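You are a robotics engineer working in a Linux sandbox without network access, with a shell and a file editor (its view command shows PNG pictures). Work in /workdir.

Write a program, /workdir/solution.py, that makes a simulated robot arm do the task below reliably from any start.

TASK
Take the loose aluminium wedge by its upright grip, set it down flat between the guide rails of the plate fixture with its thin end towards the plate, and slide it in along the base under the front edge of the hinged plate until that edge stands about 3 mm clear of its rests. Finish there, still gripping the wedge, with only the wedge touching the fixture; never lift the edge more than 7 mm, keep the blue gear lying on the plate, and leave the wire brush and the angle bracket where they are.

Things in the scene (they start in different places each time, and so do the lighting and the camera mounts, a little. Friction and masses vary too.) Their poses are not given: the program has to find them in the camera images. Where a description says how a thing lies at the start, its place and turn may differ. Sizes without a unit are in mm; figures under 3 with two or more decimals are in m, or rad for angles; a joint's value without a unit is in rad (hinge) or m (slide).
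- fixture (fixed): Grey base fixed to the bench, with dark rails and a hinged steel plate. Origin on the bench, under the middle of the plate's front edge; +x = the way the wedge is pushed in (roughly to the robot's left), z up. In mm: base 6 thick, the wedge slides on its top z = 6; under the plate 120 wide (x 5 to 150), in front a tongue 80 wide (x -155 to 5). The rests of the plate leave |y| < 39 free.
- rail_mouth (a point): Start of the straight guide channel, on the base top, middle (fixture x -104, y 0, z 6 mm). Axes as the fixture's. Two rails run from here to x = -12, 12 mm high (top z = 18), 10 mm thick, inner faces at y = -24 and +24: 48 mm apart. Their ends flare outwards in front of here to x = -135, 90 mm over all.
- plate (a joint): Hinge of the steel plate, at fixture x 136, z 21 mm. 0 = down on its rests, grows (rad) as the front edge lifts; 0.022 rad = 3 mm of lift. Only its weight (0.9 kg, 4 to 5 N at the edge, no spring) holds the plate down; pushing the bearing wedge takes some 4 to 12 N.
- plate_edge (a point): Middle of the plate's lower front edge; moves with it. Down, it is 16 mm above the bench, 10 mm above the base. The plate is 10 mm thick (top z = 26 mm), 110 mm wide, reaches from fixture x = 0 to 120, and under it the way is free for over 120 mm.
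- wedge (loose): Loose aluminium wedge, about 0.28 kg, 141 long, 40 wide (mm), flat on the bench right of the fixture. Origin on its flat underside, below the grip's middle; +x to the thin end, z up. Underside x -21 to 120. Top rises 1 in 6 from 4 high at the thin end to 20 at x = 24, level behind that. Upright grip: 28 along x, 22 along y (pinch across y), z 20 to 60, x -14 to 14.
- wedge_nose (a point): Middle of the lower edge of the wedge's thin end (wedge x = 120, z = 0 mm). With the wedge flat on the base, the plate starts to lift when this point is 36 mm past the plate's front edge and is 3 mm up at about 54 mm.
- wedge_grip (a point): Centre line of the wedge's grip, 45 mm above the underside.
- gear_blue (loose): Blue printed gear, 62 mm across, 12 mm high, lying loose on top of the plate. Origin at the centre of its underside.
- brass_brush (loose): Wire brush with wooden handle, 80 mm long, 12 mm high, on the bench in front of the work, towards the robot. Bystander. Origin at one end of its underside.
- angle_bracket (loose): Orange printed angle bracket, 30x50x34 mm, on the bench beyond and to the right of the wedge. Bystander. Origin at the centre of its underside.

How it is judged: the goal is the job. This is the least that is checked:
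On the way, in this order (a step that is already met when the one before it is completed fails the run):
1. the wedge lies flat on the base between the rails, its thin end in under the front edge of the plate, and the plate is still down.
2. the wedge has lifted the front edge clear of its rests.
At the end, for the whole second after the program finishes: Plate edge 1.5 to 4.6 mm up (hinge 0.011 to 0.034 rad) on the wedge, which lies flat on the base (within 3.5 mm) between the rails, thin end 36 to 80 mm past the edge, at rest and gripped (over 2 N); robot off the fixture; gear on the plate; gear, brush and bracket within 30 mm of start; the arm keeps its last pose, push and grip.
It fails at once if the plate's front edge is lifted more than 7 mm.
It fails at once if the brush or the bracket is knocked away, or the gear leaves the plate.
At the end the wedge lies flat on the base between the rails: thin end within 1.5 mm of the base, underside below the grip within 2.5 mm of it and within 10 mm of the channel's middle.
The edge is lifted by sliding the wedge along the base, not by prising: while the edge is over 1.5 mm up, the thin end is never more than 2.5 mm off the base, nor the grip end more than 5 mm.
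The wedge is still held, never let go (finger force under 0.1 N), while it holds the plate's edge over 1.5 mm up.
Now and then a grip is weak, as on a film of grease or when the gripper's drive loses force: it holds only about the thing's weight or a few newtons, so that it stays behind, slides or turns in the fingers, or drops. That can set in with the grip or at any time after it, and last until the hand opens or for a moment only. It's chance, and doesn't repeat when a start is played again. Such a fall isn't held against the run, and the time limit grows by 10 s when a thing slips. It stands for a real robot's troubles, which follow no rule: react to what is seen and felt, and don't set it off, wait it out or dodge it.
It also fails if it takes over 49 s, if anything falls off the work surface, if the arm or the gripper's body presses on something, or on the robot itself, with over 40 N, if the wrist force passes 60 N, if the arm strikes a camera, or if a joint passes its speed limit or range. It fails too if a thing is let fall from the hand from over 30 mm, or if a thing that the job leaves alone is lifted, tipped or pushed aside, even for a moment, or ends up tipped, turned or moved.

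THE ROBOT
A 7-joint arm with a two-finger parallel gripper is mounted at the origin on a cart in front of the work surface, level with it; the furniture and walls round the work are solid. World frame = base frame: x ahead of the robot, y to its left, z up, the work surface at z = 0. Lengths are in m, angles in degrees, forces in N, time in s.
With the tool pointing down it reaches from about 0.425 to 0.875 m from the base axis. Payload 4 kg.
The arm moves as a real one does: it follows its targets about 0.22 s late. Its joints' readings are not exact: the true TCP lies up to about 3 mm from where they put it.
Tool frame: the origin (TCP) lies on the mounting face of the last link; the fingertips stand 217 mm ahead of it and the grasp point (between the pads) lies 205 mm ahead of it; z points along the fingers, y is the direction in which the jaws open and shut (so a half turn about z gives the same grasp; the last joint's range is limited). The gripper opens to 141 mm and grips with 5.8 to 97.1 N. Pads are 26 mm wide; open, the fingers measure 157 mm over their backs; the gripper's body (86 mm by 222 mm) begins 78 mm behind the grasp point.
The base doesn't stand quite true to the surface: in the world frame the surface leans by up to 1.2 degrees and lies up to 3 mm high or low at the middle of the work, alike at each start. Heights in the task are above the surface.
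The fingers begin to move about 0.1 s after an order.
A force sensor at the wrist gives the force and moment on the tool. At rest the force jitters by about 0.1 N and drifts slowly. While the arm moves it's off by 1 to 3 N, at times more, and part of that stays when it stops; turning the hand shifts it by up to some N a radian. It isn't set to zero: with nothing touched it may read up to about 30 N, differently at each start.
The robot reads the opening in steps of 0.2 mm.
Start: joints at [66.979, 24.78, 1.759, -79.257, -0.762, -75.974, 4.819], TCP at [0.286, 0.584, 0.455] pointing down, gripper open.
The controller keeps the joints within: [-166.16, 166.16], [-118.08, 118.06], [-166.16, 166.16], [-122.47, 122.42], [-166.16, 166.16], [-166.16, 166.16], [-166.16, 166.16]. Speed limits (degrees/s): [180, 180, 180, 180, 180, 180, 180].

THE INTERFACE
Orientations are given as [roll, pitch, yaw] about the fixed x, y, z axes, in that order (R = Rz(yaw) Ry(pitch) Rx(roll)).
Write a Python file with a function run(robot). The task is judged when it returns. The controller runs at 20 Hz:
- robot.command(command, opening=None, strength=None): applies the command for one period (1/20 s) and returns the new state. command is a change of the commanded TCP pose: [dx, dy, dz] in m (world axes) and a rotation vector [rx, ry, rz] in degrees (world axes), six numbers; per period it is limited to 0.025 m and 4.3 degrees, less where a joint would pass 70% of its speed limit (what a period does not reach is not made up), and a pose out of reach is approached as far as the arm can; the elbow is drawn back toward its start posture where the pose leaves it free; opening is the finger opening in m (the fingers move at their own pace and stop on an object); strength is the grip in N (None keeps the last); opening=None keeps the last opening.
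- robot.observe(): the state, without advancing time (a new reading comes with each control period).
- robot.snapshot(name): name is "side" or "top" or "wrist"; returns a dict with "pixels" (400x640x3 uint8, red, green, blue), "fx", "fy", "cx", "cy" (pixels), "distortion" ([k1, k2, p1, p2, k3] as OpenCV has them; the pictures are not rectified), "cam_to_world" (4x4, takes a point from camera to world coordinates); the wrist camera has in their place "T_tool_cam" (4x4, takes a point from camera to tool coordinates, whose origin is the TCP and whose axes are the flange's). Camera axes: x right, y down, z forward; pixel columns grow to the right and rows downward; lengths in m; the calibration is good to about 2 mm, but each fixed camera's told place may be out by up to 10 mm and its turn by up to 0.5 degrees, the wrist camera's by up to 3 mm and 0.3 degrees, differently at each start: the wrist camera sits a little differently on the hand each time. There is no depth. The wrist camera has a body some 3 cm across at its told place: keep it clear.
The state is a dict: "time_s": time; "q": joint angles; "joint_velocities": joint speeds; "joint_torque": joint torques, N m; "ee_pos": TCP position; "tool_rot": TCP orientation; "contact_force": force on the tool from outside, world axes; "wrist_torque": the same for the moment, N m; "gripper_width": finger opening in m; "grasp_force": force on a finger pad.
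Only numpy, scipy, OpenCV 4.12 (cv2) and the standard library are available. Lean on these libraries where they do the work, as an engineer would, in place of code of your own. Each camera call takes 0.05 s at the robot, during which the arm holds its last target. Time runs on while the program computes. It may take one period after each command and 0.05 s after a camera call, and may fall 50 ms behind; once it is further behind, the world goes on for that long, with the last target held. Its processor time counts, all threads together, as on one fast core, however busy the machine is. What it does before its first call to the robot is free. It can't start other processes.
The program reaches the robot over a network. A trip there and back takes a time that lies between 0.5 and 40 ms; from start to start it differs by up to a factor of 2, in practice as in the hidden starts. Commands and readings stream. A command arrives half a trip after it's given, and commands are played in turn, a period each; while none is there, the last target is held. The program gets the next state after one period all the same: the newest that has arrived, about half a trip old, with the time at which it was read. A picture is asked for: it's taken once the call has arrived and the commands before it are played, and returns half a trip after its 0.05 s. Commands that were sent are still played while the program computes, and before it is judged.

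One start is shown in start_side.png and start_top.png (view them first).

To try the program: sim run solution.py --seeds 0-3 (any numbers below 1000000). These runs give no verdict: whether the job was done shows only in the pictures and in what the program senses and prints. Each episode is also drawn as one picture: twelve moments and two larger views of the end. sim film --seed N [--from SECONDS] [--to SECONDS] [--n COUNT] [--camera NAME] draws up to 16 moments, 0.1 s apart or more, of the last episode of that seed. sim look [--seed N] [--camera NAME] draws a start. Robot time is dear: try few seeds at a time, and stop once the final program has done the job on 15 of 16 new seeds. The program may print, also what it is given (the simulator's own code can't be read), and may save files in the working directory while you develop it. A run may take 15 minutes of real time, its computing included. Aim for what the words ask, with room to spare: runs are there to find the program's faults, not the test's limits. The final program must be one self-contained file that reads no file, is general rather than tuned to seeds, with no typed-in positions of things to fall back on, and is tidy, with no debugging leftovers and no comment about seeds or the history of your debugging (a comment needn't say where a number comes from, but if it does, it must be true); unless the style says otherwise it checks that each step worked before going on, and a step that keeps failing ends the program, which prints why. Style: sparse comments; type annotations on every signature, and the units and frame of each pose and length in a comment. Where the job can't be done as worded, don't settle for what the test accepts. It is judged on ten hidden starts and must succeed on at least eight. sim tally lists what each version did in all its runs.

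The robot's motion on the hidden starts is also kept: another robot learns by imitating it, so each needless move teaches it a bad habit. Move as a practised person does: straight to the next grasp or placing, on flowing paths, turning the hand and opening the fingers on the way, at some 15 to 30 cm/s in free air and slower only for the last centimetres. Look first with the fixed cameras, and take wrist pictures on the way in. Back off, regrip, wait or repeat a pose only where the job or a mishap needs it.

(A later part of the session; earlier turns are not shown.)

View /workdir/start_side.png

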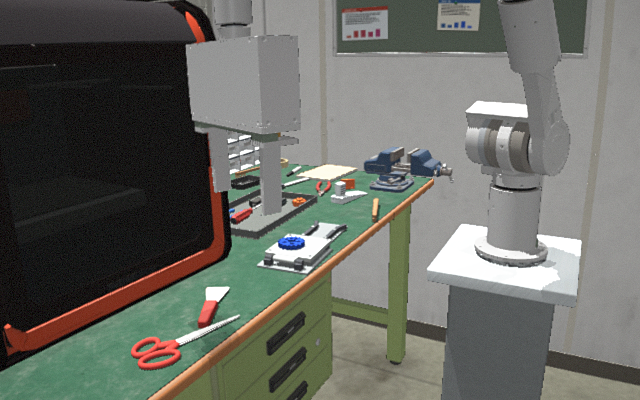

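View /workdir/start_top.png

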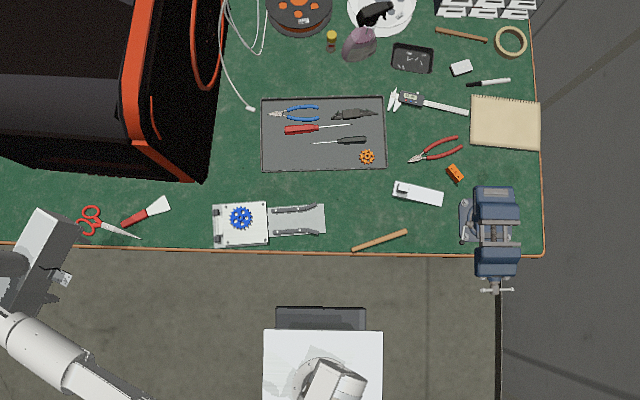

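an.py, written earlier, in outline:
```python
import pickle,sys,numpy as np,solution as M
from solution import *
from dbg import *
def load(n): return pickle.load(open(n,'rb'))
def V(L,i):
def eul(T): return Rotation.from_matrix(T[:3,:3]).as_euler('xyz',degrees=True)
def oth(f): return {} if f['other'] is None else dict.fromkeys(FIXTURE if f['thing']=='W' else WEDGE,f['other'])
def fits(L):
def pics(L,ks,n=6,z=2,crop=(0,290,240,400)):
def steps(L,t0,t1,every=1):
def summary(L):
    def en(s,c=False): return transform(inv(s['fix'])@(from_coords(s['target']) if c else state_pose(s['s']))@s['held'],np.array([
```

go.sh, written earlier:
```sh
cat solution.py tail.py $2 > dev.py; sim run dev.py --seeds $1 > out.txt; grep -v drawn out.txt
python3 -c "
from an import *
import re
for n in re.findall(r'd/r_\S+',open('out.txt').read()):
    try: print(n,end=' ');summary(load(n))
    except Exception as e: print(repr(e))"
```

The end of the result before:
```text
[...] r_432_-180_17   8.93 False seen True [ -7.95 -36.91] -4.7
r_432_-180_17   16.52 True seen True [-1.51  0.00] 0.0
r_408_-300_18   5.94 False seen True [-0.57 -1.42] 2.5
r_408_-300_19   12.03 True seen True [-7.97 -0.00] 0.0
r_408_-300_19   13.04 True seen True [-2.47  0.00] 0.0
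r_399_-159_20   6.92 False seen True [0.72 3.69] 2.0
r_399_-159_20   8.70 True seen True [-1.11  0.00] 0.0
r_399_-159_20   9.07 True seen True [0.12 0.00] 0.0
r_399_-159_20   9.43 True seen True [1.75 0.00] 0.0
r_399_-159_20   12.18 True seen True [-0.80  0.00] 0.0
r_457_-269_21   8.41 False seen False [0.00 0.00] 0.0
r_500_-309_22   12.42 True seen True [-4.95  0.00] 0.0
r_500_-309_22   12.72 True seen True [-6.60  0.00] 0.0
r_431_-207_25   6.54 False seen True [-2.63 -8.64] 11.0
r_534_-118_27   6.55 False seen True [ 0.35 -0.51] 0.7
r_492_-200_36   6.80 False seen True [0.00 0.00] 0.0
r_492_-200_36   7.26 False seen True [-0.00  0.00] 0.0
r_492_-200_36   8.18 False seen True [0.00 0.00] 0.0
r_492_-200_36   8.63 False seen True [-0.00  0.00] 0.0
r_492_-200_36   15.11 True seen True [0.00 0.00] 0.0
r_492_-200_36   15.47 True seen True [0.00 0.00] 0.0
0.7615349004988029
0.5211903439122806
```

```bash
cd /workdir && sim run solution.py --seeds 113 && bash go.sh 200-203
```

```text
seed 113: ran (14.03 s, 0.1 s of it while the program computed)
  peaks (forces smoothed over 0.04 s; joint_speed as a share of its limit): {'wrist_N': 8.01, 'joint_speed': 0.38}
  printed:
    Done: the thin end is 53.6 mm past the plate's edge.
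seed 113 drawn, picture: /workdir/pics/film_47_113.png
1 run
seed 200: ran (15.41 s, 0.11 s of it while the program computed)
  peaks (forces smoothed over 0.04 s; joint_speed as a share of its limit): {'wrist_N': 18.53, 'joint_speed': 0.4}
  printed:
    Done: the thin end is 53.7 mm past the plate's edge.
    [('reach', 0.12), ('grip', 5.19), ('carry', 5.61), ('set_down', 8.57), ('bed_down', 9.68), ('push', 9.72)] end 14.11 backwards True
    d/r_542_-337_39.pkl
seed 201: ran (14.65 s, 0.1 s of it while the program computed)
  peaks (forces smoothed over 0.04 s; joint_speed as a share of its limit): {'wrist_N': 24.29, 'joint_speed': 0.39}
  printed:
    Done: the thin end is 53.9 mm past the plate's edge.
    [('reach', 0.12), ('grip', 4.73), ('carry', 5.15), ('set_down', 7.7), ('bed_down', 9.01), ('push', 9.11)] end 13.34 backwards False
    d/r_528_-211_38.pkl
seed 202: ran (14.66 s, 0.11 s of it while the program computed)
  peaks (forces smoothed over 0.04 s; joint_speed as a share of its limit): {'wrist_N': 22.76, 'joint_speed': 0.31}
  printed:
    Done: the thin end is 54.2 mm past the plate's edge.
    [('reach', 0.12), ('grip', 4.69), ('carry', 5.11), ('set_down', 7.42), ('bed_down', 8.98), ('push', 9.03)] end 13.36 backwards False
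    d/r_450_-224_37.pkl
seed 203: ran (25.01 s, 1.31 s of it while the program computed)
  peaks (forces smoothed over 0.04 s; joint_speed as a share of its limit): {'wrist_N': 47.82, 'joint_speed': 0.28}
  printed:
    4.8 s: the wedge is not seen between the fingers
    10.0 s: the wedge is not seen between the fingers
    Done: the thin end is 54.2 mm past the plate's edge.
    [('reach', 0.12), ('grip', 4.39), ('let_go', 4.81), ('find_again', 5.86), ('search_from_above', 5.92), ('reach', 7.5), ('grip', 9.58), ('let_go', 10.0), ('find_again', 11.1), ('search_from_above', 11.17), ('reach', 12.72), ('grip', 14.82), ('carry', 15.23), ('set_down', 18.27), ('bed_down', 19.69), ('push', 19.74)] end 23.71 backwards False
    d/r_501_-163_40.pkl
4 run
d/r_542_-337_39.pkl onset 34.5 entry|y| [0.16 0.65] touch [5.37 5.38] after: depth 53.7..53.7 y 1.9 dz [-0.02 -1.07] minload [12.42  4.22] plate nan stay 0.70 q4 -115.3 q7 108
d/r_528_-211_38.pkl onset 36.9 entry|y| [0.09 0.54] touch [3.92 3.99] after: depth 53.9..54.0 y 1.5 dz [ 0.04 -1.05] minload [11.68  4.55] plate 2.9 stay 0.56 q4 -111.5 q7 151
d/r_450_-224_37.pkl onset 35.8 entry|y| [0.04 0.38] touch [1.90 1.91] after: depth 54.2..54.2 y 0.8 dz [ 0.06 -0.59] minload [18.03  4.98] plate 3.1 stay 0.80 q4 -120.5 q7 113
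d/r_501_-163_40.pkl onset 35.7 entry|y| [0.05 0.35] touch [2.85 2.90] after: depth 54.2..54.2 y 0.4 dz [ 0.21 -1.75] minload [3.41 2.66] plate 3.1 stay 0.32 q4 -122.1 q7 77
```

```bash
cd /workdir && python3 -c "
from an import *
L=load('d/r_501_-163_40.pkl')
import io,contextlib
b=io.StringIO()
with contextlib.redirect_stdout(b): fits(L)
print('\n'.join(l for l in b.getvalue().splitlines() if 'find_fallen' not in l))
G=[k for k,f in enumerate(L['fits']) if f['by']=='grip'];pics(L,[G[0]-1]+G,4,3,(0,330,240,400))
z=L['steps'][0]['s']['contact_force']
for s in L['steps']:
    st=s['s']
    if 3.8<st['time_s']<6.2 or 9.2<st['time_s']<11.3 or 14.5<st['time_s']<15.8: print('%.2f'%st['time_s'],s['phase'],to_coords(state_pose(st),0)[:3]*1e3,s['target'][:3]*1e3,np.array(st['contact_force'])-z,'%.1f %.1f'%(st['grasp_force'],st['gripper_width']*1e3))
"
```

View /workdir/v.png

```text
0 v0 0.06 F find_fixtur [421.89 234.03   4.64] [-0.67 -0.58 84.81] d [1.80 2.31 0.00] [-0.00 -0.00  0.81] 0.81 0.87 194
1 v0 0.06 W find_wedge  [ 501.57 -163.73    2.03] [ -0.72   0.52 162.08] d [-10.25   0.66   0.00] [ 0.00 -0.00  0.08] 0.90 0.73 50
2 v1 0.12 W find_wedge  [ 492.56 -168.48    6.00] [ -0.72   0.53 162.11] d [7.08 7.27 4.12] [-0.00  0.00  0.03] 0.29 0.73 42
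3 v0 0.06 W find_wedge  [ 407.60 -132.21    1.14] [  0.73  -0.51 -19.05] d [10.13 -0.55  0.00] [-0.00 -0.00 -1.04] 0.92 0.69 50
4 v1 0.12 W find_wedge  [ 392.97 -143.16    4.71] [  0.72  -0.51 -19.05] d [-10.22 -15.09   3.86] [-0.00 -0.00 -0.00] 0.73 0.71 41
5 v2 2.35 F see_fixture [423.54 217.95  -0.50] [-0.67 -0.59 85.34] d [-15.91  -3.87  -5.03] [ 0.00 -0.01  0.53] 0.86 0.74 504
6 v3 3.21 W see_wedge   [ 410.41 -143.85    4.93] [  0.69  -0.52 -18.60] d [  6.48 -10.04   3.86] [-0.03 -0.01  0.45] 0.66 0.57 187
7 v4 3.58 W see_wedge   [ 409.79 -146.26    4.62] [  0.70  -0.52 -18.79] d [ 0.19 -2.49 -0.28] [ 0.00  0.00 -0.19] 0.87 0.65 131
8 v5 3.94 W see_wedge   [ 409.81 -146.47    2.98] [  0.70  -0.52 -18.74] d [ 0.07 -0.21 -1.65] [ 0.00 -0.00  0.05] 0.88 0.60 154
9 v6 4.81 W grip        [ 408.39 -147.84    0.26] [  0.73  -0.51 -18.42] d [-0.92 -1.50 -2.68] [0.00 0.02 0.48] 0.84 0.33 139
62 v9 8.41 W see_wedge   [ 409.12 -148.39    5.38] [  0.72  -0.52 -18.45] d [ 0.66 -0.17  2.85] [ 0.00 -0.00  0.05] 0.91 0.68 113
63 v10 8.78 W see_wedge   [ 409.55 -148.57    5.87] [  0.72  -0.53 -18.48] d [ 0.47 -0.03  0.48] [ 0.00 -0.00 -0.03] 0.91 0.63 130
64 v11 9.13 W see_wedge   [ 409.43 -148.68    4.56] [  0.72  -0.53 -18.44] d [-0.10 -0.16 -1.30] [ 0.00 -0.00  0.04] 0.88 0.58 156
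65 v12 10.00 W grip        [ 408.23 -150.10    1.29] [  0.75  -0.52 -17.72] d [-0.72 -1.51 -3.24] [0.00 0.02 0.46] 0.77 0.33 141
118 v15 13.63 W see_wedge   [ 409.04 -150.80    5.11] [  0.72  -0.53 -17.91] d [ 0.55 -0.07  2.68] [-0.00 -0.00 -0.07] 0.92 0.72 113
119 v16 14.00 W see_wedge   [ 409.43 -151.00    5.33] [  0.72  -0.53 -17.96] d [ 0.44 -0.07  0.21] [ 0.00 -0.00 -0.05] 0.91 0.67 130
120 v17 14.37 W see_wedge   [ 409.40 -151.10    3.09] [  0.72  -0.53 -17.90] d [-0.01 -0.13 -2.24] [ 0.00 -0.00  0.06] 0.87 0.60 154
121 v18 15.23 W grip        [ 408.30 -152.55    0.62] [  0.73  -0.52 -17.20] d [-0.64 -1.44 -2.45] [0.00 0.02 0.38] 0.81 0.36 140
122 v19 15.64 W see_grip    [ 406.98 -151.88    2.45] [  0.69  -0.34 -17.35] d [-0.01 -0.00 -0.05] [0.00 0.02 0.00] 0.83 0.32 140
123 v19 15.64 W see_grip    [ 405.91 -151.51   -0.04] [  0.69   0.18 -17.34] d [-0.76  0.00 -2.53] [0.00 0.55 0.01] 0.93 0.40 136
124 v20 16.06 W see_grip    [ 408.60 -150.90   45.72] [  0.72  -0.49 -16.59] d [-0.01 -0.00 -0.05] [0.00 0.02 0.00] 0.83 0.34 140
125 v20 16.06 W see_grip    [ 407.06 -150.40   43.13] [  0.72   0.53 -16.57] d [-0.87  0.00 -2.63] [0.00 1.04 0.01] 0.92 0.92 135
126 v20 16.06 F grip_share  [ 407.07 -150.41   43.13] [  0.72   0.52 -16.57] d [ 0.01  0.00 -0.00] [ 0.00 -0.00  0.00] 0.00 0.85 17
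127 v20 16.06 F grip_share  [ 408.62 -150.91   45.77] [  0.72  -0.50 -16.59] d [-0.01 -0.00 -0.00] [-0.00  0.01 -0.00] 0.00 0.68 18
128 v21 16.48 W see_grip    [ 419.16 -123.92   49.33] [ 0.59  0.12 -2.41] d [-0.02  0.01  0.01] [ 0.00 -0.00  0.01] 0.95 0.95 135
129 v22 16.88 W see_grip    [428.79 -64.58  49.36] [ 0.51 -0.04 23.74] d [-0.00  0.03  0.01] [ 0.00 -0.01  0.01] 0.98 0.98 135
130 v23 17.30 W see_grip    [429.02   5.91  49.43] [ 0.07 -0.47 53.15] d [0.03 0.04 0.05] [ 0.00 -0.04  0.01] 0.85 0.95 135
131 v24 17.77 W see_grip    [417.09  71.14  48.64] [-0.65 -0.58 80.80] d [-0.04  0.04  0.04] [ 0.00 -0.02  0.01] 0.91 0.86 135
132 v24 17.77 F see_fixture [423.93 220.94  -0.68] [-0.67 -0.59 85.51] d [ 3.01 -0.41 -0.23] [ 0.01 -0.01  0.17] 0.88 0.88 276
133 v25 18.23 W see_grip    [413.09  83.87  30.38] [-0.72 -0.63 85.64] d [-0.04  0.02  0.04] [ 0.00 -0.01  0.00] 0.89 0.86 135
134 v25 18.23 F see_fixture [424.32 220.92  -0.86] [-0.67 -0.60 85.33] d [ 0.01 -0.10 -0.19] [-0.00 -0.01 -0.18] 0.76 0.91 334
135 v26 18.34 W see_grip    [412.89  84.21  26.71] [-0.68 -0.61 85.67] d [-0.07  0.02  0.06] [ 0.00 -0.02  0.01] 0.93 0.88 135
136 v26 18.34 F see_fixture [424.36 220.93  -1.11] [-0.67 -0.61 85.28] d [ 0.01  0.04 -0.26] [-0.00 -0.01 -0.05] 0.69 0.87 355
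137 v27 20.06 W see_grip    [413.10  84.67   6.39] [-0.77 -0.50 85.04] d [-0.14  0.05  0.05] [0.00 0.00 0.01] 0.93 0.89 135
138 v28 20.43 W see_grip    [413.42  87.91   6.36] [-0.73 -0.06 85.05] d [-0.14  0.07  0.05] [ 0.00 -0.00  0.01] 0.94 0.89 135
139 v29 20.79 W see_grip    [414.45 105.62   6.54] [-0.65 -0.02 85.18] d [-0.09  0.06  0.06] [ 0.00 -0.02  0.01] 0.95 0.77 114
140 v30 21.15 W see_grip    [415.57 122.06   6.72] [-0.64  0.09 85.39] d [-0.08  0.05  0.06] [ 0.00 -0.02  0.00] 0.94 0.80 97
141 v31 21.52 W see_grip    [416.87 136.91   6.89] [-0.64  0.23 85.42] d [-0.08  0.05  0.05] [ 0.00 -0.01  0.00] 0.94 0.73 83
142 v32 21.88 W see_grip    [418.18 147.35   6.97] [-0.67  0.23 85.40] d [-0.08  0.04  0.04] [ 0.00 -0.01  0.00] 0.95 0.76 72
143 v33 22.54 W see_grip    [419.01 155.17   6.98] [-0.70  0.13 85.45] d [-0.08  0.04  0.04] [ 0.00 -0.01  0.00] 0.95 0.74 65
3.83 reach [ 410.90 -144.38  113.48] [ 408.90 -146.52   79.46] [0.33 2.33 0.08] 0.0 48.0
3.88 reach [ 411.13 -143.88  105.80] [ 409.01 -146.57   69.37] [0.23 2.08 0.72] 0.0 48.0
3.99 reach [ 411.17 -144.44   87.45] [ 409.11 -146.66   60.68] [ 1.34  1.90 -1.07] 0.0 48.0
4.04 reach [ 410.81 -144.81   81.03] [ 409.16 -146.73   56.06] [ 0.21  2.54 -0.23] 0.0 48.0
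4.09 reach [ 410.71 -145.04   75.31] [ 409.20 -146.77   52.53] [0.29 2.85 0.79] 0.0 48.0
4.14 reach [ 410.60 -145.10   69.48] [ 409.22 -146.79   50.02] [-0.05  3.18 -0.04] 0.0 48.0
4.19 reach [ 410.30 -145.50   64.18] [ 409.24 -146.81   48.39] [-0.10  2.08  0.09] 0.0 48.0
4.24 reach [ 409.99 -145.88   59.65] [ 409.25 -146.82   47.49] [-0.36  2.28  0.53] 0.0 48.0
4.29 reach [ 409.74 -146.23   55.96] [ 409.26 -146.83   47.11] [-0.24  2.01 -0.53] 0.0 48.0
4.34 reach [ 409.53 -146.56   53.12] [ 409.26 -146.83   47.02] [ 0.28  2.08 -0.20] 0.0 48.0
4.39 reach [ 409.42 -146.82   51.10] [ 409.26 -146.84   47.00] [ 0.43  1.98 -0.60] 0.0 48.0
4.44 grip [ 409.33 -147.04   49.74] [ 409.26 -146.84   47.00] [ 0.35  2.26 -0.24] 0.0 48.0
4.49 grip [ 409.32 -147.21   48.88] [ 409.26 -146.84   47.00] [ 0.25  1.94 -0.08] 0.0 48.0
4.54 grip [ 409.30 -147.34   48.35] [ 409.26 -146.84   47.00] [0.31 2.17 0.09] 0.0 45.8
4.59 grip [ 409.28 -147.40   48.02] [ 409.26 -146.84   47.00] [0.16 2.25 0.00] 0.0 40.3
4.64 grip [ 409.29 -147.42   47.84] [ 409.26 -146.84   47.00] [0.08 2.21 0.07] 0.0 33.7
4.69 grip [ 409.26 -147.45   47.69] [ 409.26 -146.84   47.00] [0.16 2.46 0.10] 0.0 26.9
4.74 grip [ 409.08 -147.12   47.67] [ 409.26 -146.84   47.00] [0.38 2.87 1.02] 59.9 21.7
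4.86 let_go [ 409.06 -147.20   47.67] [ 409.13 -147.04   46.29] [-0.02  2.08  1.62] 59.8 21.7
4.91 let_go [ 409.07 -147.20   47.66] [ 409.13 -147.04   45.19] [-0.07  2.09  1.81] 59.8 21.7
4.96 let_go [ 409.07 -147.24   47.64] [ 409.13 -147.04   44.09] [0.28 2.68 5.94] 59.8 21.7
5.01 let_go [ 409.02 -147.26   47.58] [ 409.13 -147.04   44.09] [-1.03  4.21 14.30] 59.8 21.7
5.06 let_go [ 409.03 -147.26   47.53] [ 409.13 -147.04   44.09] [-2.69  5.66 23.67] 59.8 21.7
5.11 let_go [ 409.05 -147.25   47.50] [ 409.13 -147.04   44.09] [-3.77  6.83 30.01] 59.8 21.7
5.16 let_go [ 409.02 -147.25   47.46] [ 409.13 -147.04   44.09] [-4.54  7.34 33.40] 59.8 21.7
5.21 let_go [ 409.01 -147.25   47.47] [ 409.13 -147.04   44.09] [-4.84  7.56 35.20] 59.8 21.7
5.26 let_go [ 409.04 -147.26   47.47] [ 409.13 -147.04   44.09] [-5.08  7.65 36.00] 59.8 21.7
5.31 let_go [ 409.02 -147.26   47.46] [ 409.13 -147.04   44.09] [-5.20  7.71 36.44] 59.8 21.7
5.36 let_go [ 409.02 -147.27   47.46] [ 409.13 -147.04   44.09] [-5.24  7.69 36.67] 59.8 21.7
5.41 let_go [ 409.03 -147.26   47.46] [ 409.13 -147.04   44.09] [-5.24  7.70 36.71] 59.8 21.7
5.46 let_go [ 409.02 -147.26   47.46] [ 409.13 -147.04   44.09] [-5.20  7.80 36.84] 59.8 21.7
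5.51 let_go [ 409.03 -147.25   47.46] [ 409.13 -147.04   44.09] [-5.23  7.76 36.88] 59.8 21.7
5.56 let_go [ 409.03 -147.26   47.47] [ 409.13 -147.04   44.09] [-5.27  7.79 36.89] 59.8 21.7
5.61 let_go [ 409.02 -147.22   47.44] [ 409.13 -147.04   44.09] [-5.26  7.77 36.94] 59.8 21.7
5.66 let_go [ 409.01 -147.25   47.45] [ 409.13 -147.04   44.09] [-5.39  7.75 36.91] 59.8 21.7
5.71 let_go [ 410.30 -148.17   45.95] [ 409.13 -147.04   44.09] [ 0.23  1.96 -1.30] 0.0 24.1
5.76 let_go [ 410.29 -148.28   45.12] [ 409.13 -147.04   44.09] [-0.16  1.86  0.61] 0.0 29.6
5.81 let_go [ 409.77 -148.03   44.64] [ 409.13 -147.04   44.09] [ 0.18  1.88 -0.04] 0.0 36.1
5.86 let_go [ 409.48 -147.82   44.42] [ 409.13 -147.04   44.09] [0.19 2.29 0.16] 0.0 42.7
6.14 search_from_above [ 409.21 -147.88   44.21] [ 409.13 -147.04   44.20] [0.13 2.15 0.22] 0.0 48.0
6.19 search_from_above [ 409.21 -147.80   44.19] [ 409.13 -147.04   44.94] [0.22 2.17 0.13] 0.0 48.0
9.23 reach [ 408.44 -149.47   81.89] [ 408.80 -149.10   57.16] [-0.04  2.54 -0.82] 0.0 48.0
9.28 reach [ 408.50 -149.51   75.98] [ 408.83 -149.08   53.77] [-0.14  2.24 -0.72] 0.0 48.0
9.33 reach [ 408.59 -149.50   70.17] [ 408.85 -149.08   51.37] [ 0.77  2.44 -0.52] 0.0 48.0
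9.38 reach [ 408.62 -149.48   64.97] [ 408.86 -149.07   49.84] [ 0.34  2.81 -0.11] 0.0 48.0
9.43 reach [ 408.58 -149.50   60.55] [ 408.87 -149.07   49.00] [-0.19  2.76  0.17] 0.0 48.0
9.48 reach [ 408.59 -149.51   57.00] [ 408.87 -149.07   48.67] [0.30 2.91 0.17] 0.0 48.0
9.53 reach [ 408.61 -149.55   54.32] [ 408.87 -149.07   48.60] [-0.02  2.69 -0.40] 0.0 48.0
9.58 reach [ 408.64 -149.55   52.40] [ 408.87 -149.07   48.58] [-0.00  2.28  0.01] 0.0 48.0
9.63 grip [ 408.70 -149.58   51.13] [ 408.87 -149.07   48.58] [-0.01  2.17 -0.12] 0.0 48.0
9.68 grip [ 408.76 -149.61   50.34] [ 408.87 -149.07   48.58] [-0.17  2.27 -0.07] 0.0 48.0
9.73 grip [ 408.79 -149.62   49.83] [ 408.87 -149.07   48.58] [0.18 2.28 0.00] 0.0 45.8
9.78 grip [ 408.83 -149.61   49.54] [ 408.87 -149.07   48.58] [ 0.36  2.11 -0.18] 0.0 40.3
9.83 grip [ 408.85 -149.61   49.37] [ 408.87 -149.07   48.58] [ 0.36  1.99 -0.18] 0.0 33.7
9.88 grip [ 408.85 -149.59   49.25] [ 408.87 -149.07   48.58] [ 0.19  2.11 -0.09] 0.0 26.9
9.93 grip [ 408.71 -149.31   49.23] [ 408.87 -149.07   48.58] [0.56 2.82 1.13] 59.9 21.7
10.05 let_go [ 408.67 -149.37   49.20] [ 408.75 -149.26   47.85] [-0.07  2.30  1.76] 59.8 21.7
10.10 let_go [ 408.68 -149.36   49.19] [ 408.75 -149.26   46.75] [-0.08  2.42  2.18] 59.8 21.7
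10.15 let_go [ 408.67 -149.39   49.18] [ 408.75 -149.26   45.65] [-0.56  3.34  6.09] 59.8 21.7
10.20 let_go [ 408.67 -149.40   49.14] [ 408.75 -149.26   44.55] [-2.00  4.66 13.74] 59.8 21.7
10.25 let_go [ 408.69 -149.46   49.08] [ 408.75 -149.26   44.55] [-3.10  5.21 22.26] 59.8 21.7
10.30 let_go [ 408.72 -149.60   49.02] [ 408.75 -149.26   44.55] [-4.28  6.55 32.10] 59.8 21.7
10.35 let_go [ 408.73 -149.59   49.00] [ 408.75 -149.26   44.55] [-5.43  7.63 39.24] 59.8 21.7
10.40 let_go [ 408.71 -149.57   48.96] [ 408.75 -149.26   44.55] [-6.09  8.30 42.93] 59.8 21.7
10.45 let_go [ 408.73 -149.58   48.97] [ 408.75 -149.26   44.55] [-6.48  8.51 44.73] 59.8 21.7
10.50 let_go [ 408.73 -149.60   48.96] [ 408.75 -149.26   44.55] [-6.81  8.76 45.82] 59.8 21.7
10.55 let_go [ 408.76 -149.57   48.97] [ 408.75 -149.26   44.55] [-7.10  8.86 46.39] 59.8 21.7
10.60 let_go [ 408.74 -149.60   48.96] [ 408.75 -149.26   44.55] [-7.15  8.77 46.46] 59.8 21.7
10.65 let_go [ 408.72 -149.59   48.95] [ 408.75 -149.26   44.55] [-7.26  8.79 46.51] 59.8 21.7
10.70 let_go [ 408.74 -149.58   48.96] [ 408.75 -149.26   44.55] [-7.15  8.79 46.63] 59.8 21.7
10.75 let_go [ 408.73 -149.59   48.96] [ 408.75 -149.26   44.55] [-7.17  8.79 46.69] 59.8 21.7
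10.80 let_go [ 408.73 -149.59   48.96] [ 408.75 -149.26   44.55] [-7.35  8.70 46.70] 59.8 21.7
10.85 let_go [ 408.72 -149.57   48.95] [ 408.75 -149.26   44.55] [-7.19  8.78 46.60] 59.8 21.7
10.90 let_go [ 408.70 -149.58   48.94] [ 408.75 -149.26   44.55] [-7.18  8.82 46.66] 59.8 21.7
10.95 let_go [ 410.74 -150.74   46.95] [ 408.75 -149.26   44.55] [ 2.48 -0.06 -3.72] 0.0 24.1
11.00 let_go [ 410.32 -150.69   45.86] [ 408.75 -149.26   44.55] [-0.29  1.76  0.66] 0.0 29.6
11.05 let_go [ 409.43 -150.28   45.27] [ 408.75 -149.26   44.55] [-0.00  2.44 -0.17] 0.0 35.9
11.10 let_go [ 408.77 -149.81   44.95] [ 408.75 -149.26   44.55] [-0.15  1.94  0.48] 0.0 42.7
14.52 reach [ 408.43 -151.96   75.22] [ 408.78 -151.51   52.73] [0.15 2.07 1.10] 0.0 48.0
14.57 reach [ 408.54 -151.95   69.47] [ 408.81 -151.50   50.18] [0.15 2.01 0.02] 0.0 48.0
14.62 reach [ 408.56 -151.92   64.19] [ 408.83 -151.50   48.54] [0.60 1.63 0.07] 0.0 48.0
14.67 reach [ 408.55 -151.91   59.67] [ 408.84 -151.50   47.63] [ 0.96  2.44 -0.08] 0.0 48.0
14.72 reach [ 408.57 -151.95   56.00] [ 408.84 -151.50   47.25] [ 0.07  2.39 -0.18] 0.0 48.0
14.77 reach [ 408.55 -151.95   53.17] [ 408.85 -151.50   47.16] [ 0.09  2.41 -0.04] 0.0 48.0
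14.82 reach [ 408.60 -151.99   51.17] [ 408.85 -151.50   47.13] [-0.10  2.82  0.05] 0.0 48.0
14.87 grip [ 408.66 -152.01   49.82] [ 408.85 -151.50   47.13] [0.20 2.31 0.04] 0.0 48.0
14.92 grip [ 408.73 -152.03   48.97] [ 408.85 -151.50   47.13] [0.19 2.19 0.17] 0.0 48.0
14.97 grip [ 408.76 -152.04   48.44] [ 408.85 -151.50   47.13] [0.01 2.07 0.10] 0.0 45.8
15.02 grip [ 408.82 -152.03   48.13] [ 408.85 -151.50   47.13] [-0.08  2.15  0.28] 0.0 40.3
15.07 grip [ 408.82 -152.04   47.93] [ 408.85 -151.50   47.13] [0.01 2.28 0.24] 0.0 33.7
15.12 grip [ 408.86 -152.03   47.83] [ 408.85 -151.50   47.13] [0.01 2.31 0.22] 0.0 26.9
15.17 grip [ 408.83 -151.83   47.77] [ 408.85 -151.50   47.13] [0.50 3.04 1.25] 59.9 21.7
15.28 carry [ 408.82 -151.89   47.75] [ 408.85 -151.50   47.28] [-0.33  2.44  2.28] 59.8 21.7
15.33 carry [ 408.83 -151.90   47.76] [ 408.85 -151.50   48.28] [-0.38  2.55  2.70] 59.8 21.7
15.38 carry [ 408.82 -151.89   47.75] [ 408.85 -151.50   50.77] [-0.36  2.54  2.71] 59.8 21.7
15.43 carry [ 408.82 -151.90   47.74] [ 408.85 -151.50   55.08] [-0.38  2.50  2.69] 59.8 21.7
15.48 carry [ 408.87 -151.87   47.77] [ 408.85 -151.50   61.09] [0.11 2.22 2.08] 59.8 21.7
15.53 carry [ 408.86 -151.75   47.87] [ 408.85 -151.50   68.32] [ 0.52  2.08 -4.27] 59.8 21.7
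15.58 carry [ 407.64 -151.17   49.71] [ 408.85 -151.50   79.70] [ 0.82  2.44 -4.23] 59.8 21.7
15.69 carry [ 404.58 -150.06   60.71] [ 408.87 -151.45   89.24] [-0.63  3.08 -4.51] 59.8 21.7
15.74 carry [ 406.32 -150.67   67.29] [ 408.97 -151.18   93.56] [-0.64  2.80 -2.77] 59.8 21.7
15.79 carry [ 407.81 -151.35   73.54] [ 409.21 -150.54   96.06] [ 0.45  2.22 -2.83] 59.8 21.7
```

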